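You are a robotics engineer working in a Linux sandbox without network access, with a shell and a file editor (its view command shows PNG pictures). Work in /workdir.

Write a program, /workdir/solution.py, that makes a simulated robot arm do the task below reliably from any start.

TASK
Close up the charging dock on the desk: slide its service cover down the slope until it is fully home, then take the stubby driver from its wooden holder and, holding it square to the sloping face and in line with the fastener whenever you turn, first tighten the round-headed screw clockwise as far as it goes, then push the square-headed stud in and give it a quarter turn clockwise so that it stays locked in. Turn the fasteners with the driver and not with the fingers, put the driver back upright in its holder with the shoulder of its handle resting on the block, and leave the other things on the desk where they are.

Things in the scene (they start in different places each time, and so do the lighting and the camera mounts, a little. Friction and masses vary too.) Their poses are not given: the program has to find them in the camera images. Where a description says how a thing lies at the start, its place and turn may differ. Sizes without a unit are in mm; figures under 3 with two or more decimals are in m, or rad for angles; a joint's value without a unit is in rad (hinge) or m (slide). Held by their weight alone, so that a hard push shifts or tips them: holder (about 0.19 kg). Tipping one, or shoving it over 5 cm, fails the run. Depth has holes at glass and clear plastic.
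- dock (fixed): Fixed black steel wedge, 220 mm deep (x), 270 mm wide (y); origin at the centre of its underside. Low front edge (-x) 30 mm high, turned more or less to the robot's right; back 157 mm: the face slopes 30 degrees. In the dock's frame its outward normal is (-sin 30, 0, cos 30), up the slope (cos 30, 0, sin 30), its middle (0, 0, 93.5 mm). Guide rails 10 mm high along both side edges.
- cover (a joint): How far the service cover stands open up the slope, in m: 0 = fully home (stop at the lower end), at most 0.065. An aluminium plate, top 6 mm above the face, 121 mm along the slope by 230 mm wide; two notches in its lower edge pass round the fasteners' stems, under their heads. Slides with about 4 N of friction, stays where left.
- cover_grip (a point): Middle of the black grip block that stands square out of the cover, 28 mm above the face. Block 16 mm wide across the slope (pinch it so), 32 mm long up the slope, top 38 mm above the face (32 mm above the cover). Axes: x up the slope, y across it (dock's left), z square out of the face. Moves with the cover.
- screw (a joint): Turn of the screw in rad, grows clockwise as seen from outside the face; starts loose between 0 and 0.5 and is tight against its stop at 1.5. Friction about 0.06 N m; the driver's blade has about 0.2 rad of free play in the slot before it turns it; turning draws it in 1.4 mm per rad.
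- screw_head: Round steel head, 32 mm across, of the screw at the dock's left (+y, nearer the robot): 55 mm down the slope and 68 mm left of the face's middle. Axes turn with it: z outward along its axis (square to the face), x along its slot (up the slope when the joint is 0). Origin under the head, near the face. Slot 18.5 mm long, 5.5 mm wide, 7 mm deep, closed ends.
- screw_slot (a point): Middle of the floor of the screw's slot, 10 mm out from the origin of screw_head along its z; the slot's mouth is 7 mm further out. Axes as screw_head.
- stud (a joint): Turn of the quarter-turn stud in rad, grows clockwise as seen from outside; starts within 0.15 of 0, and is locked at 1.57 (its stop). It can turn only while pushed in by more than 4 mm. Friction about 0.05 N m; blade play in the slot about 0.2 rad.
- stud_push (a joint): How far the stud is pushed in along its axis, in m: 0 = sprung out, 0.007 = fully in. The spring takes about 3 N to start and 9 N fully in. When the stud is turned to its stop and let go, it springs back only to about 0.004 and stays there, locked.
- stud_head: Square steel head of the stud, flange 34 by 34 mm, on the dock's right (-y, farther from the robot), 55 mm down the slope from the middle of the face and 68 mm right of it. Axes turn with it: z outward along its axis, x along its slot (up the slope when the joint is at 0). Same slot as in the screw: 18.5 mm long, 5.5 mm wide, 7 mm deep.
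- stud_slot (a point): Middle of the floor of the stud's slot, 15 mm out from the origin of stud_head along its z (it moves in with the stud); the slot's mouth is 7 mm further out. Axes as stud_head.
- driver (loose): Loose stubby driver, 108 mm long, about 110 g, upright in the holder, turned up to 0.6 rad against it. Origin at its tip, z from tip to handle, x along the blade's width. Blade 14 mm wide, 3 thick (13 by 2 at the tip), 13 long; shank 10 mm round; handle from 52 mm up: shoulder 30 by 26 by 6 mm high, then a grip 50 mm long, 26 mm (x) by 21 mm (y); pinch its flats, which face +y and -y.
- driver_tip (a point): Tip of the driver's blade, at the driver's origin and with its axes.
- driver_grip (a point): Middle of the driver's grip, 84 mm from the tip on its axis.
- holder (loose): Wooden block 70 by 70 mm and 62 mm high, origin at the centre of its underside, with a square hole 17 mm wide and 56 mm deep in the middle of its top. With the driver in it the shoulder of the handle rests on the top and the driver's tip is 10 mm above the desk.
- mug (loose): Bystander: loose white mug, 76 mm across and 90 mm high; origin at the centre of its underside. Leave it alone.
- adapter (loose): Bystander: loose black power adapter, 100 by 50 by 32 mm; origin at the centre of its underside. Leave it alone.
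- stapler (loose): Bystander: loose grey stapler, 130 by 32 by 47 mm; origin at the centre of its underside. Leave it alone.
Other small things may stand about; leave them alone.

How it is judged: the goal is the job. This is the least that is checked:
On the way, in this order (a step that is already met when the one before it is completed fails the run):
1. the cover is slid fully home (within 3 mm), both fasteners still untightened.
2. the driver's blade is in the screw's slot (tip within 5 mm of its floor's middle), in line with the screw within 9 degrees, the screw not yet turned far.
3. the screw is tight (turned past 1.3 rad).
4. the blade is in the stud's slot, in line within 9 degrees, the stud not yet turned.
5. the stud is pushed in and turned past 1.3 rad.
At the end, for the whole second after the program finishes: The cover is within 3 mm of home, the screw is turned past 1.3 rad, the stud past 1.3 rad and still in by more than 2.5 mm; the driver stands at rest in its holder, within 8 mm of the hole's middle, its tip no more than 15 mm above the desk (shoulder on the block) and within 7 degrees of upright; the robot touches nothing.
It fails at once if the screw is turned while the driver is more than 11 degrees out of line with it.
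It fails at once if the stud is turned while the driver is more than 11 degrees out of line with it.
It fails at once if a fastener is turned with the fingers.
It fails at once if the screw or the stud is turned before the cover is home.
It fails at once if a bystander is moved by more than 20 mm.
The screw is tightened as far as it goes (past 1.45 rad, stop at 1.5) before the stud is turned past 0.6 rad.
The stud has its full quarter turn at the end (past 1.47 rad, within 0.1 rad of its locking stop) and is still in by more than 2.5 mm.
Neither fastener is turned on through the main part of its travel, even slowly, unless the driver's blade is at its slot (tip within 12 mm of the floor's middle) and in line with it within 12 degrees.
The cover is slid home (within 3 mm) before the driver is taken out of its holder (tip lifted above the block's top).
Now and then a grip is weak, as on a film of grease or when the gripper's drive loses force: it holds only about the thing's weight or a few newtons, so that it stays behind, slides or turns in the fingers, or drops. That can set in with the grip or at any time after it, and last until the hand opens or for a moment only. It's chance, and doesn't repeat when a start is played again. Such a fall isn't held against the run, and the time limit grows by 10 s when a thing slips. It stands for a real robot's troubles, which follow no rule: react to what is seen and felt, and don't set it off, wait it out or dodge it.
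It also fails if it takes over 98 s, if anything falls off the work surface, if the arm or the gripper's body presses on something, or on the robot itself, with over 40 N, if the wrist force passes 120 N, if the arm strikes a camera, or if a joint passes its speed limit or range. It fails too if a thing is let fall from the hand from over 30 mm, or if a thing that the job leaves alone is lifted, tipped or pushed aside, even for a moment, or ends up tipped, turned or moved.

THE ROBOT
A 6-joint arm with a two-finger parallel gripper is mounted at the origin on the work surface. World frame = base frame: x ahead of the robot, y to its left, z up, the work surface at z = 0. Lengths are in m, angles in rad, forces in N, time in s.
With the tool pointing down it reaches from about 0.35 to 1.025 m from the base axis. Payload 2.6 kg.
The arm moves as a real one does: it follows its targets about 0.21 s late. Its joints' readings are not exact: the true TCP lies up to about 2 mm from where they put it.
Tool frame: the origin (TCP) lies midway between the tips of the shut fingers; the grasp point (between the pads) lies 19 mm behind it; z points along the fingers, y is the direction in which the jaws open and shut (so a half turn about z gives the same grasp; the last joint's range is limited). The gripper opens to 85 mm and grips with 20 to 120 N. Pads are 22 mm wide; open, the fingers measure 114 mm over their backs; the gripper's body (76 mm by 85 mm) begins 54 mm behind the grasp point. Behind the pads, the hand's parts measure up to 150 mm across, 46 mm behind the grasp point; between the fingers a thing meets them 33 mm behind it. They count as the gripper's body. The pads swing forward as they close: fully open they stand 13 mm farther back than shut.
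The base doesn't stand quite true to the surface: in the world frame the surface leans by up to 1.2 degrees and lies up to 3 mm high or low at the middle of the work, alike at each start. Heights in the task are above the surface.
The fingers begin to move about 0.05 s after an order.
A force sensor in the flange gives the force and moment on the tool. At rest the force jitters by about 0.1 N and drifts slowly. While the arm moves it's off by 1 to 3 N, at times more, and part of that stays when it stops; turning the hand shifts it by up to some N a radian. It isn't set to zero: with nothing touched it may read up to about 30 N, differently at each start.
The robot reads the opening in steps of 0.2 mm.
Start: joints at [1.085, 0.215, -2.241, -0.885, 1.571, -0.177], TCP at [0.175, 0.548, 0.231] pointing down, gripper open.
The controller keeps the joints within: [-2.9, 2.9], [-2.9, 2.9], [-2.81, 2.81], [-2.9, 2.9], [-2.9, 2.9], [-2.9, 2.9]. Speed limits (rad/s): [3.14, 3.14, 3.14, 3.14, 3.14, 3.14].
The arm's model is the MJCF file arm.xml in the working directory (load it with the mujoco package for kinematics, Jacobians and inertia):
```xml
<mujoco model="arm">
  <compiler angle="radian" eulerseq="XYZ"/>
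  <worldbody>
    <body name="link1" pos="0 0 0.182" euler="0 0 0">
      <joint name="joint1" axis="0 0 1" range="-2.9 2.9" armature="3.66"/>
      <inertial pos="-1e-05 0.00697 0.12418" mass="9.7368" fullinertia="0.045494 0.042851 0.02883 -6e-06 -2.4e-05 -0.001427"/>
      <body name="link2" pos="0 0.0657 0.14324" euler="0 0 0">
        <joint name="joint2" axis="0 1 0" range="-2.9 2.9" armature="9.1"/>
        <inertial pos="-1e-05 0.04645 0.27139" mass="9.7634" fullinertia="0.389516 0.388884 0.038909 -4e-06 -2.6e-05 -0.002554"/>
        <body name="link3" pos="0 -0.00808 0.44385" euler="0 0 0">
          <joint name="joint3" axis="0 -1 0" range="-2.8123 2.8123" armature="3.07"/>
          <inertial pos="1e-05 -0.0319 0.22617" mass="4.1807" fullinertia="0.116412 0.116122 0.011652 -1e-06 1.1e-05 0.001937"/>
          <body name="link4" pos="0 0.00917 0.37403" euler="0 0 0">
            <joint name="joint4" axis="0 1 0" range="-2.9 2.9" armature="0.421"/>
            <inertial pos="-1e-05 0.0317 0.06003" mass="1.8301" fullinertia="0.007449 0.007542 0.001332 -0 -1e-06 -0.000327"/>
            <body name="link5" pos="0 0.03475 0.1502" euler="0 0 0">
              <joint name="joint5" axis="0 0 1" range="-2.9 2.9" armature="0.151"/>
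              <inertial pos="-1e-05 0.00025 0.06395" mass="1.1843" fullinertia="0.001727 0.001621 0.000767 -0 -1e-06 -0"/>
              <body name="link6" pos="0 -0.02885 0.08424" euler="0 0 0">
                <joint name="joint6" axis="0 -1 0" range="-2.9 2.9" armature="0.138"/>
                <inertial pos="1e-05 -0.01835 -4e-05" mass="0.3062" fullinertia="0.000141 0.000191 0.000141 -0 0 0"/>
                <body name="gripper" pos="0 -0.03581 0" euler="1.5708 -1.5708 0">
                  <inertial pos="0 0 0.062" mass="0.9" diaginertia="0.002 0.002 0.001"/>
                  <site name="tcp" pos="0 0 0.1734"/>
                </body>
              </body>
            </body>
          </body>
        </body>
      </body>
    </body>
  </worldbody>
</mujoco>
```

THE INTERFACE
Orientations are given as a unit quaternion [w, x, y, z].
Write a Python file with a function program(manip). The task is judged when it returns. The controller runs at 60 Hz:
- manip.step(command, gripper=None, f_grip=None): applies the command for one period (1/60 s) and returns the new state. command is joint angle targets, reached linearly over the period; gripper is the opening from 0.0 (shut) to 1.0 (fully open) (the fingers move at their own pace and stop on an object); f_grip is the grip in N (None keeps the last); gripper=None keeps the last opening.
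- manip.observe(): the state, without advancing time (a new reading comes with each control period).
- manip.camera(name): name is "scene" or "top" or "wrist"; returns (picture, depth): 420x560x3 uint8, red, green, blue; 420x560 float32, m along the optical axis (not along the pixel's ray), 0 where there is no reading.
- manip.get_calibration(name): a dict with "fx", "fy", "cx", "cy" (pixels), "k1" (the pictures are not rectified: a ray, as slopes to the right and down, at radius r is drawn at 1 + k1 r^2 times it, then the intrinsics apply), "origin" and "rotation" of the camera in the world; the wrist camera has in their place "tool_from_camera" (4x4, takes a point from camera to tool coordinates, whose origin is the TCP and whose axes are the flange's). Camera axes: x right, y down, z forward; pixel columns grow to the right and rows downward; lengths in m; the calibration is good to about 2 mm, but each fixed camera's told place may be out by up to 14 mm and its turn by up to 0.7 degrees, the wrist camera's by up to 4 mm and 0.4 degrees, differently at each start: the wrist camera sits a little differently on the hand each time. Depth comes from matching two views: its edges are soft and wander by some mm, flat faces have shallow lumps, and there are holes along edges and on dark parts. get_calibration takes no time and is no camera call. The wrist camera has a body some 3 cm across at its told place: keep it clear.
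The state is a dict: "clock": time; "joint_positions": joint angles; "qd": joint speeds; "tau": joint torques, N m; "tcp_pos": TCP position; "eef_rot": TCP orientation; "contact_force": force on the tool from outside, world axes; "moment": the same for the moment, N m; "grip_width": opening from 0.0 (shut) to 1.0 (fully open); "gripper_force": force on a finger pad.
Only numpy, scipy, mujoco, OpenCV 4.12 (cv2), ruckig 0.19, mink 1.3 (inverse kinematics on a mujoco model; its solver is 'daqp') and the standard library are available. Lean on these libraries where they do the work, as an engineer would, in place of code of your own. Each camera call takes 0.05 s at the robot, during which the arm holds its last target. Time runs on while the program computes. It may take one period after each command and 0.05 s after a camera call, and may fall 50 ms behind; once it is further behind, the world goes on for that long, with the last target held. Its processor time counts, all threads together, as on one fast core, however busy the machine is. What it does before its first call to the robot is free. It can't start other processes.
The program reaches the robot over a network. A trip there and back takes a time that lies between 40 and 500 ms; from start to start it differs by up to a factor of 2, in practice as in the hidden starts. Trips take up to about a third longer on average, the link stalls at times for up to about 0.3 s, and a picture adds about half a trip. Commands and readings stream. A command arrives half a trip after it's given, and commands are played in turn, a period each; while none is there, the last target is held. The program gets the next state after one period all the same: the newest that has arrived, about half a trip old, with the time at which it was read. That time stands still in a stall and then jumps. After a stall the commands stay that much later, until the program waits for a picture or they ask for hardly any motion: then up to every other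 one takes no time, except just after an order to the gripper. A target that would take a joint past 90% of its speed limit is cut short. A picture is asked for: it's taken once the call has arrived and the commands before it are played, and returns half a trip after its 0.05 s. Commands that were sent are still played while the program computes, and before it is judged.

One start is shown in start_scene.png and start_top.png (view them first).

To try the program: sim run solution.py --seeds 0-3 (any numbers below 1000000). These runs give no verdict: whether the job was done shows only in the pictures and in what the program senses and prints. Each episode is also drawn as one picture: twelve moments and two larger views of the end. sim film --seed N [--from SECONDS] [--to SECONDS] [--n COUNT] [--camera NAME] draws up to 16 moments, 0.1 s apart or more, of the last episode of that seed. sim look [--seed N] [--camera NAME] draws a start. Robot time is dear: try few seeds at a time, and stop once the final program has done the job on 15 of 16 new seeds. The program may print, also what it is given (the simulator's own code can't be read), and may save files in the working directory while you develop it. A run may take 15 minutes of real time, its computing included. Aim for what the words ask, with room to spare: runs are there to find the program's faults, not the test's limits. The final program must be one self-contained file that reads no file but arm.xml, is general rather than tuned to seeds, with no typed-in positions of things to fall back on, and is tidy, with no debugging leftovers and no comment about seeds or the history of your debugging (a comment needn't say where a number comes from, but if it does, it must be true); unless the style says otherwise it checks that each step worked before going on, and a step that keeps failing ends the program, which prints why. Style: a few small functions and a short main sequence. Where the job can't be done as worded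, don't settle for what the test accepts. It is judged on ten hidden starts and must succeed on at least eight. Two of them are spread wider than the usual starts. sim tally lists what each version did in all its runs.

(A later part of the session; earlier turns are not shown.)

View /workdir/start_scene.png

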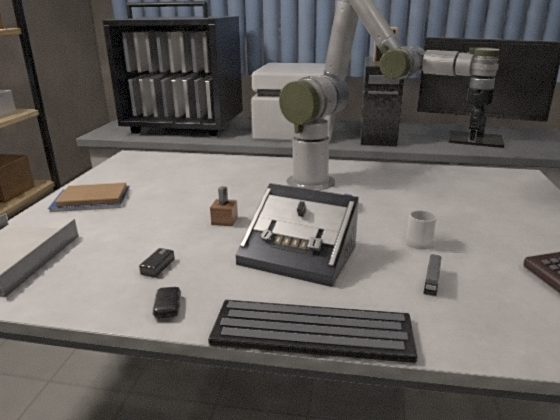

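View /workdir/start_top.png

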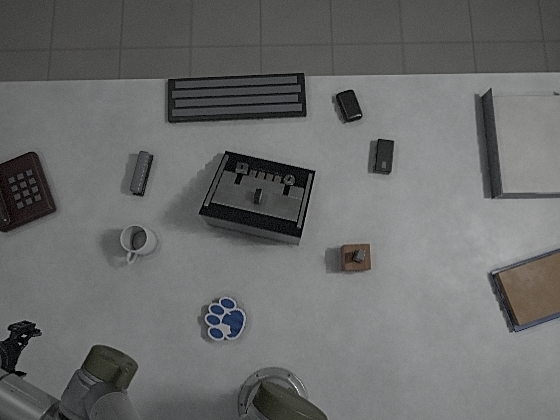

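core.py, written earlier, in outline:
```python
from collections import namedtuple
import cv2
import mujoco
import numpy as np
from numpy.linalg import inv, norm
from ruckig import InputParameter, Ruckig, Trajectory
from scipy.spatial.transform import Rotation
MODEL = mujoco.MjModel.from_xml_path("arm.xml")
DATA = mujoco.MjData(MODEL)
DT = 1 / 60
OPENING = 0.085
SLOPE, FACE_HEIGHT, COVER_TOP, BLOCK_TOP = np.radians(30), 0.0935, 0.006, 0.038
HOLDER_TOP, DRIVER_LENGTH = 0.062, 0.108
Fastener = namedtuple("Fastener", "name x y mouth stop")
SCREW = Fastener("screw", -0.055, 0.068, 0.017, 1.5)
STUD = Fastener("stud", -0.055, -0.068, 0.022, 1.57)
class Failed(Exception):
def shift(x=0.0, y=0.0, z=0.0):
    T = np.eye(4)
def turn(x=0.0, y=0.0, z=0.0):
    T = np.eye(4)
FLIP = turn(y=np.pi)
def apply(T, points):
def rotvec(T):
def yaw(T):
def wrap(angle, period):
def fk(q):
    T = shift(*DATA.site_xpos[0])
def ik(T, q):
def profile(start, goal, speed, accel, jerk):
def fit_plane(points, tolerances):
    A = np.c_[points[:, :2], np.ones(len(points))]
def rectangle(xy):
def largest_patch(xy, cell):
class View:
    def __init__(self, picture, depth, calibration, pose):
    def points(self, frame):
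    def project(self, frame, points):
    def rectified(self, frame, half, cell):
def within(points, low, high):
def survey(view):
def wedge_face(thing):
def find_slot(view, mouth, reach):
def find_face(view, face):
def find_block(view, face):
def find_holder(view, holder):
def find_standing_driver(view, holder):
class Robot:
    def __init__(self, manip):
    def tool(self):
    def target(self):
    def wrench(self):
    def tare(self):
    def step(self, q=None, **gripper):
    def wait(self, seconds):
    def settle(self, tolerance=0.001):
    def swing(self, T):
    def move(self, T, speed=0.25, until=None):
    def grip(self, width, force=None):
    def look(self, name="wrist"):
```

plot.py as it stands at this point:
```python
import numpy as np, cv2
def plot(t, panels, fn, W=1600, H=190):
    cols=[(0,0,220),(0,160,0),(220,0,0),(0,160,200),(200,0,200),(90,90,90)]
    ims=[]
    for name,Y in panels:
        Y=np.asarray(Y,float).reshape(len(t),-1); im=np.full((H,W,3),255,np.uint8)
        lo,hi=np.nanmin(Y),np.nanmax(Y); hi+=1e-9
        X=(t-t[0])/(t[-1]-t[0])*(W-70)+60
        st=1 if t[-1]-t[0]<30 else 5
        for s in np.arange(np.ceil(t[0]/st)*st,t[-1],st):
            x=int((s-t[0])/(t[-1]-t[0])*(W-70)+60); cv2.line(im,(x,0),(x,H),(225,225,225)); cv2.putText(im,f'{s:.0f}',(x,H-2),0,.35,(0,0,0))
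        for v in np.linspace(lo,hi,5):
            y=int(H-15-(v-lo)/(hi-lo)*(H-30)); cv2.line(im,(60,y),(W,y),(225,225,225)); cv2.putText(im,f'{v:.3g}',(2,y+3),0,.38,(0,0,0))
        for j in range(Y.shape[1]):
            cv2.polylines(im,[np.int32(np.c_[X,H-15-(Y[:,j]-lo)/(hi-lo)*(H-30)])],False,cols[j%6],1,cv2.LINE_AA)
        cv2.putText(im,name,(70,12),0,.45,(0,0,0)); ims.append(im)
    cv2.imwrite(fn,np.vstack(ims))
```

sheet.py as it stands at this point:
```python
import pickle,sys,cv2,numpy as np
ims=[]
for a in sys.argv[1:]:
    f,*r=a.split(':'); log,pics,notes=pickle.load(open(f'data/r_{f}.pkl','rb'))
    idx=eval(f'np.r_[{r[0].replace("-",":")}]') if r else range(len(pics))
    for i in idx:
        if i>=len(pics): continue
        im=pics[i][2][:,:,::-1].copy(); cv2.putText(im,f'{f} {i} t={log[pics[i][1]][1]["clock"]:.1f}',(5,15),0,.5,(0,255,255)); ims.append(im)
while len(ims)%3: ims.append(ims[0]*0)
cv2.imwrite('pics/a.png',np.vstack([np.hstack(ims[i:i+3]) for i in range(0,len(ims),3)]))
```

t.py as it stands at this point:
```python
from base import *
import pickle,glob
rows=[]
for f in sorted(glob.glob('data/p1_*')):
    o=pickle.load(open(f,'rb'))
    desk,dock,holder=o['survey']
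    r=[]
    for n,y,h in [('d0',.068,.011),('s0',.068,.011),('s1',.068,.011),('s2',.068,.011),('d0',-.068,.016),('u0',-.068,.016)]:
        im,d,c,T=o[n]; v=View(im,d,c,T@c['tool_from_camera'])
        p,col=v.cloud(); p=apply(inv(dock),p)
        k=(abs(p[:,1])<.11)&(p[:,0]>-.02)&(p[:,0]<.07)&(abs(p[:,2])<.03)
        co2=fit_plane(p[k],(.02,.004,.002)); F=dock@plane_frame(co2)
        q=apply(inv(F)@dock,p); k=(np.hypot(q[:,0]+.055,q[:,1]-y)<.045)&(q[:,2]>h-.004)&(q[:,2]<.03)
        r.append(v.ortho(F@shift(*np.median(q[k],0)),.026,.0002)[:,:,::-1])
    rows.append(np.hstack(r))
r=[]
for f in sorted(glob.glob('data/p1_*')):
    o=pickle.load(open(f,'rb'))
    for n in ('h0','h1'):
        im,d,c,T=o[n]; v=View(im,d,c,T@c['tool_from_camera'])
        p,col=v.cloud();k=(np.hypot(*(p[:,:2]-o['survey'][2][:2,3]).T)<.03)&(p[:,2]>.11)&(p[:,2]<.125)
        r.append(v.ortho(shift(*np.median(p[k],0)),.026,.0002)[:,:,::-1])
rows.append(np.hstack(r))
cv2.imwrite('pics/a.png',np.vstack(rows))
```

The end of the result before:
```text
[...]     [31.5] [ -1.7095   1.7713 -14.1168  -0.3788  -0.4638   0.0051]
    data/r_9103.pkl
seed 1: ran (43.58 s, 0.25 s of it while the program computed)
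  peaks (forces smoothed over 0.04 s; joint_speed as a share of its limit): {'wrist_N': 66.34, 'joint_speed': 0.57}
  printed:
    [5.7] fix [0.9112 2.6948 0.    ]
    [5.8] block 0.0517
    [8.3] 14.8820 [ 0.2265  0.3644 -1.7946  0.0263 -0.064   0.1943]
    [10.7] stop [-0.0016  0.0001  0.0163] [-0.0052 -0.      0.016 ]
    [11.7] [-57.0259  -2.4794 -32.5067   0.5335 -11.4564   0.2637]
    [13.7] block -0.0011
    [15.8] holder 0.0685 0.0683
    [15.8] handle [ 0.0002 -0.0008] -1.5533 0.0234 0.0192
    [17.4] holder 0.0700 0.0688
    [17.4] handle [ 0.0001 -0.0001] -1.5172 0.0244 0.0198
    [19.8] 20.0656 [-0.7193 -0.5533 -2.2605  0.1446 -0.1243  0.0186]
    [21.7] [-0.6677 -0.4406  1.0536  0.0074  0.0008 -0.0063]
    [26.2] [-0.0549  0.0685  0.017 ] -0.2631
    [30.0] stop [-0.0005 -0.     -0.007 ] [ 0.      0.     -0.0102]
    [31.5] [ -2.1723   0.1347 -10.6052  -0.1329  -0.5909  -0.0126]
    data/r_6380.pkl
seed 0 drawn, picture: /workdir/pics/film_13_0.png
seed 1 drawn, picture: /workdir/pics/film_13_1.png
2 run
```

```bash
cd /workdir; cat > pl.py <<'E'
import pickle,sys,numpy as np
from core import fk,inv,rotvec
from plot import plot
log,pics,notes=pickle.load(open(f'data/r_{sys.argv[1]}.pkl','rb'))
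a,b=map(float,sys.argv[2:4])
L=[(q,s) for q,s in log if a<=s['clock']<=b]
t=np.array([s['clock'] for q,s in L]); T=[fk(s['joint_positions']) for q,s in L]; C=[fk(q) for q,s in L]
T0=inv(T[0])
F=np.array([np.r_[s['contact_force']@X[:3,:3],s['moment']@X[:3,:3]] for (q,s),X in zip(L,T)]); F-=F[:5].mean(0)
P=np.array([(T0@X)[:3,3] for X in T])*1e3; PC=np.array([(T0@X)[:3,3] for X in C])*1e3
cl=float(sys.argv[4]) if len(sys.argv)>4 else 1e9
plot(t,[('pos',np.clip(np.c_[P,PC],-cl,cl)),('j6',[[s['joint_positions'][5],q[5]] for q,s in L]),('F',F[:,:3]),('Mxy',F[:,3:5]),('Mz',F[:,5]),('grip',[s['grip_width']*85 for q,s in L]),('gf',[s['gripper_force'] for q,s in L])],'pics/b.png',H=170)
E
python sheet.py 9103:5-13,2; python pl.py 9103 8.3 12; cp pics/b.png pics/c.png; python pl.py 9103 26.9 42 15
```

View /workdir/pics/a.png

View /workdir/pics/b.png

View /workdir/pics/c.png

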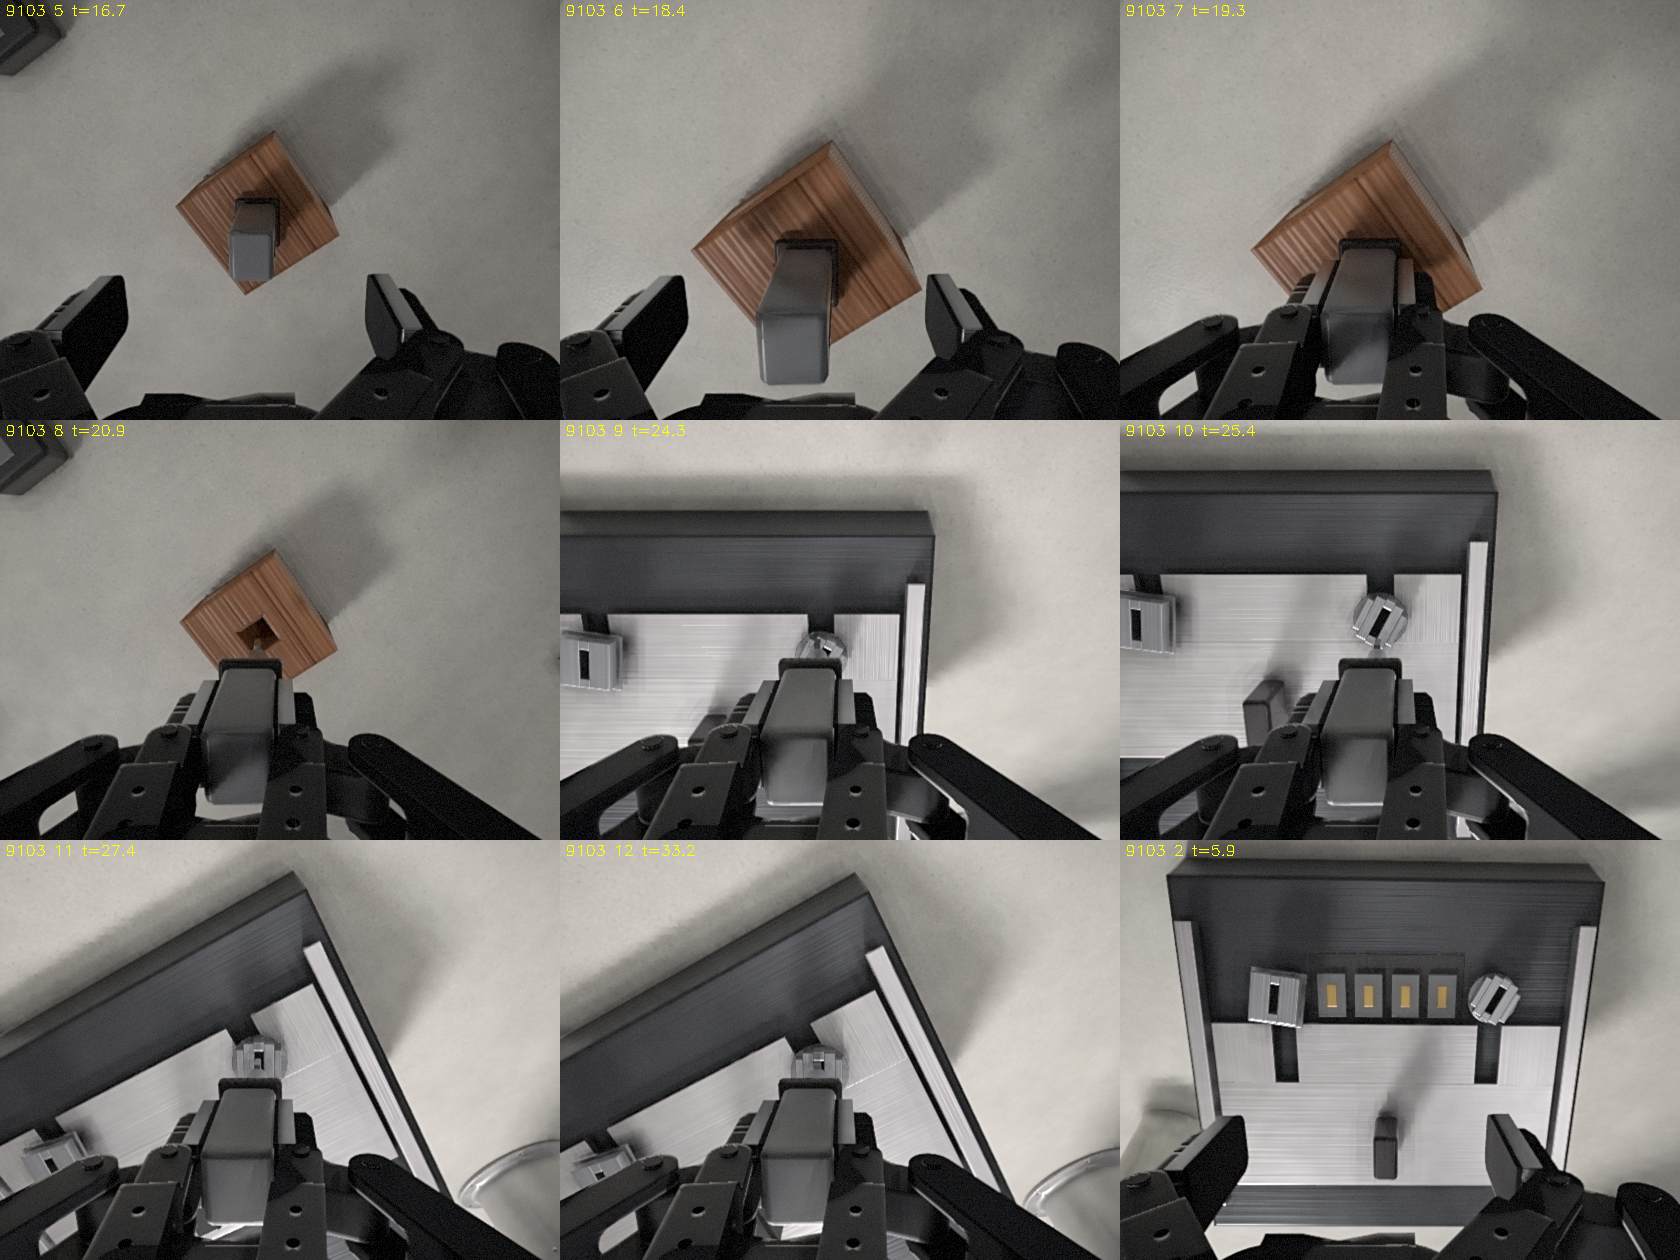

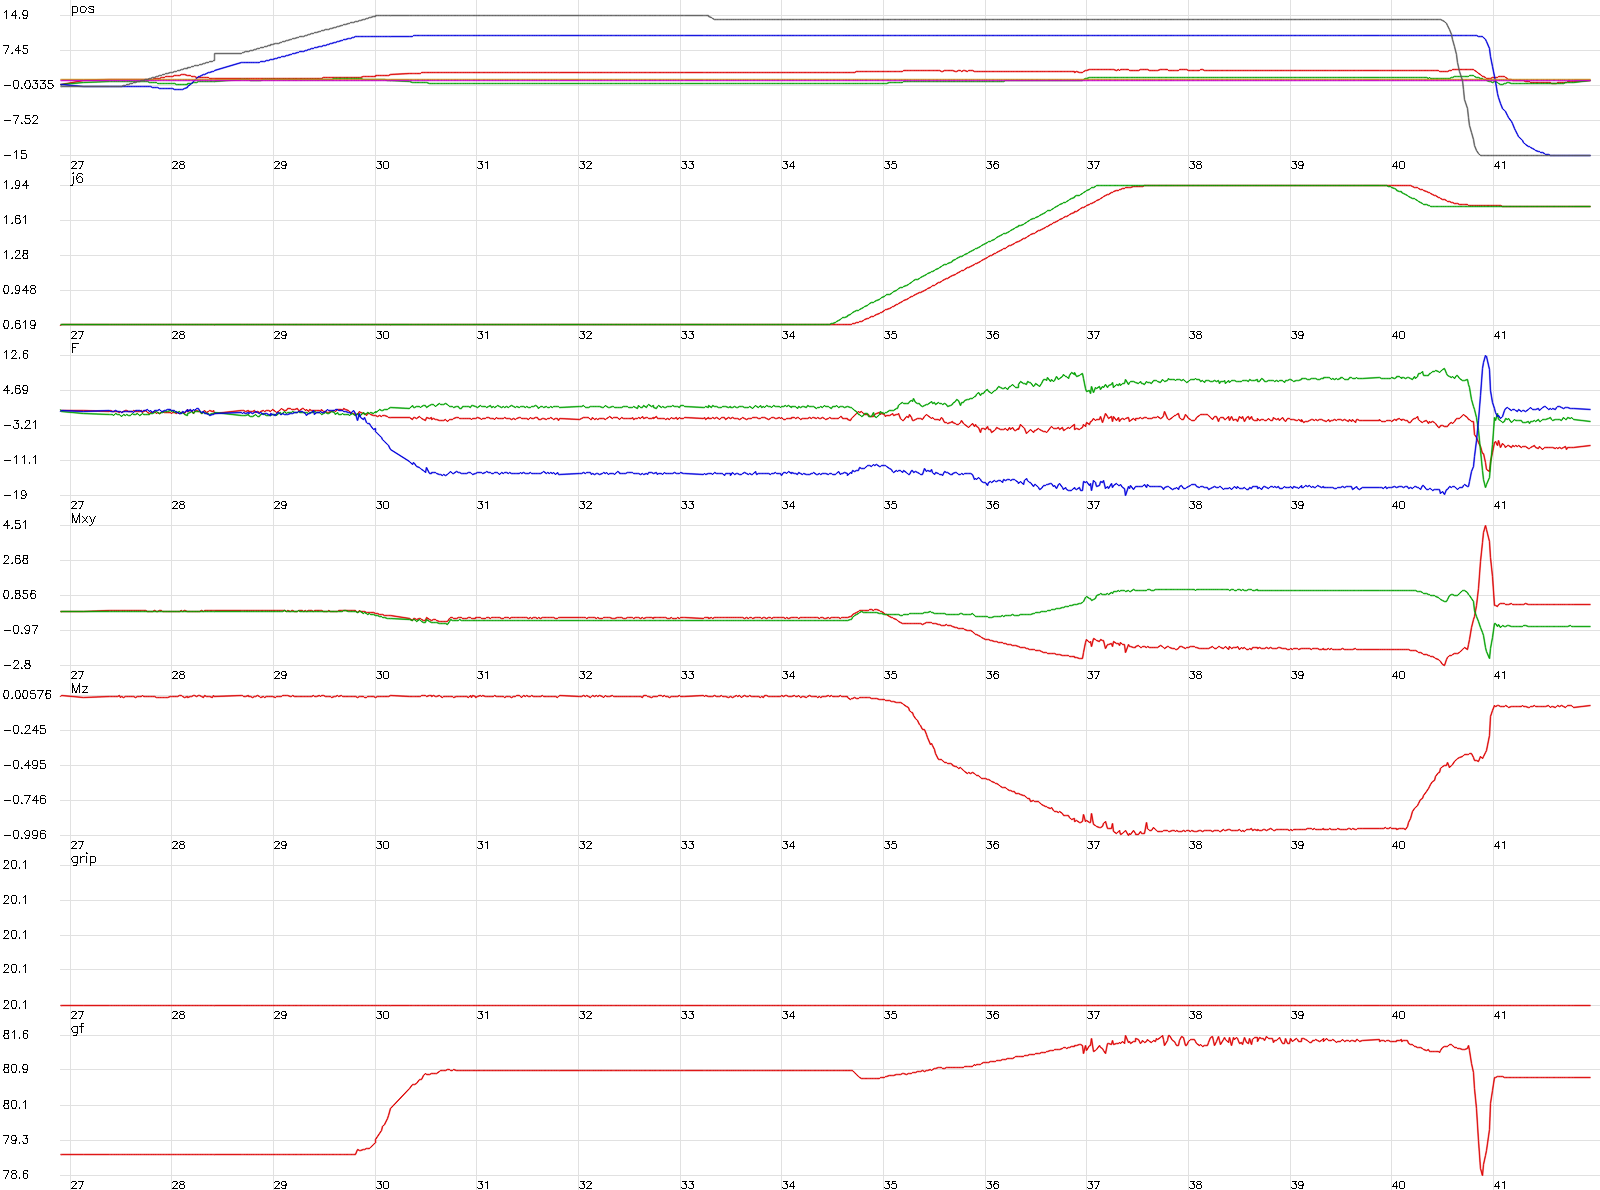

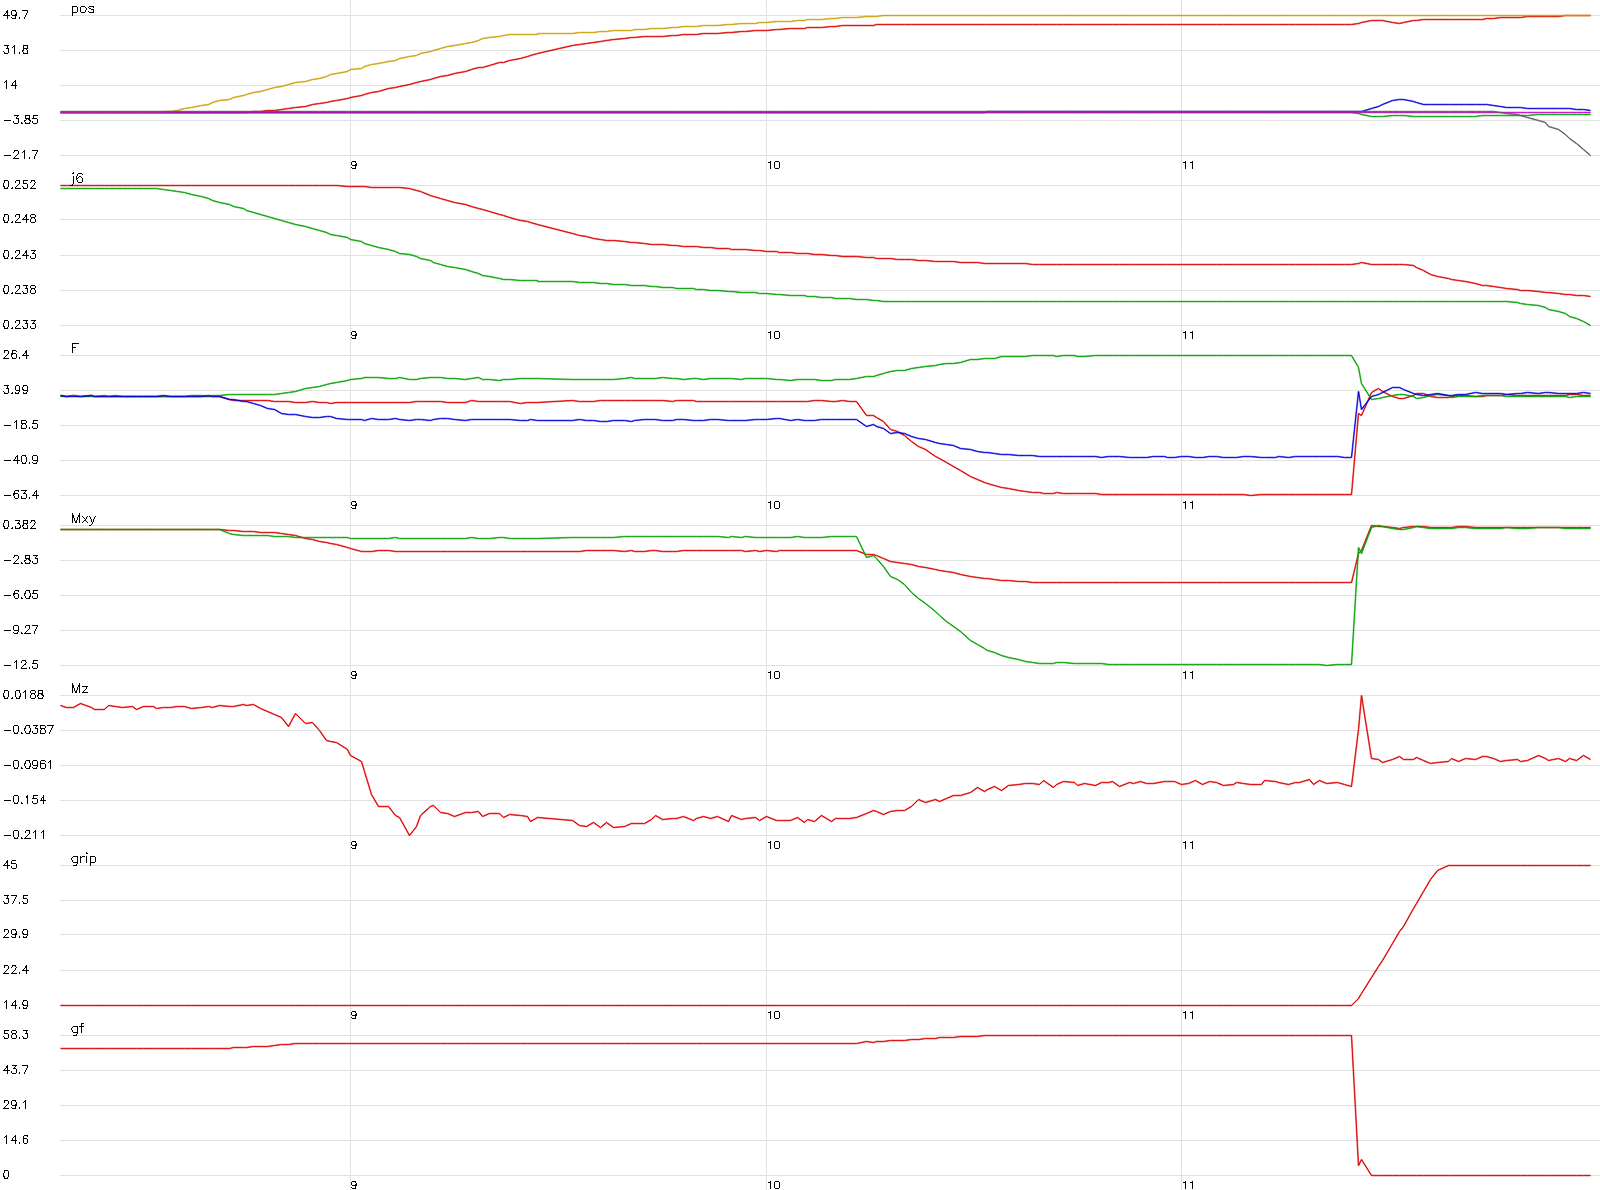

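```bash
cd /workdir; python sheet.py 9103:12-15 6380:12-15; python pl.py 6380 26.9 43 15; cat > t.py <<'E'
from core import *
import pickle
for f in ('9103','6380'):
    log,pics,notes=pickle.load(open(f'data/r_{f}.pkl','rb'))
    ims=[]
    for i in (8,10,11,12,13,14):
        ims.append(cv2.resize(pics[i][2][190:290,210:300,::-1],None,fx=3,fy=3,interpolation=cv2.INTER_CUBIC))
    rows=globals().setdefault('rows',[]); rows.append(np.hstack(ims))
    ims=[]
    for i in (6,7,8,10,12):
        d=pics[i][3][190:400,196:304]; dd=cv2.applyColorMap(np.uint8(np.clip((d-.1)/.14,0,1)*255),cv2.COLORMAP_TURBO);dd[d==0]=0
        ims.append(cv2.resize(dd,None,fx=3,fy=2,interpolation=cv2.INTER_NEAREST))
    rows.append(np.hstack(ims))
cv2.imwrite('pics/c.png',np.vstack(rows))
E
python t.py
```

View /workdir/pics/a.png

View /workdir/pics/b.png

View /workdir/pics/c.png

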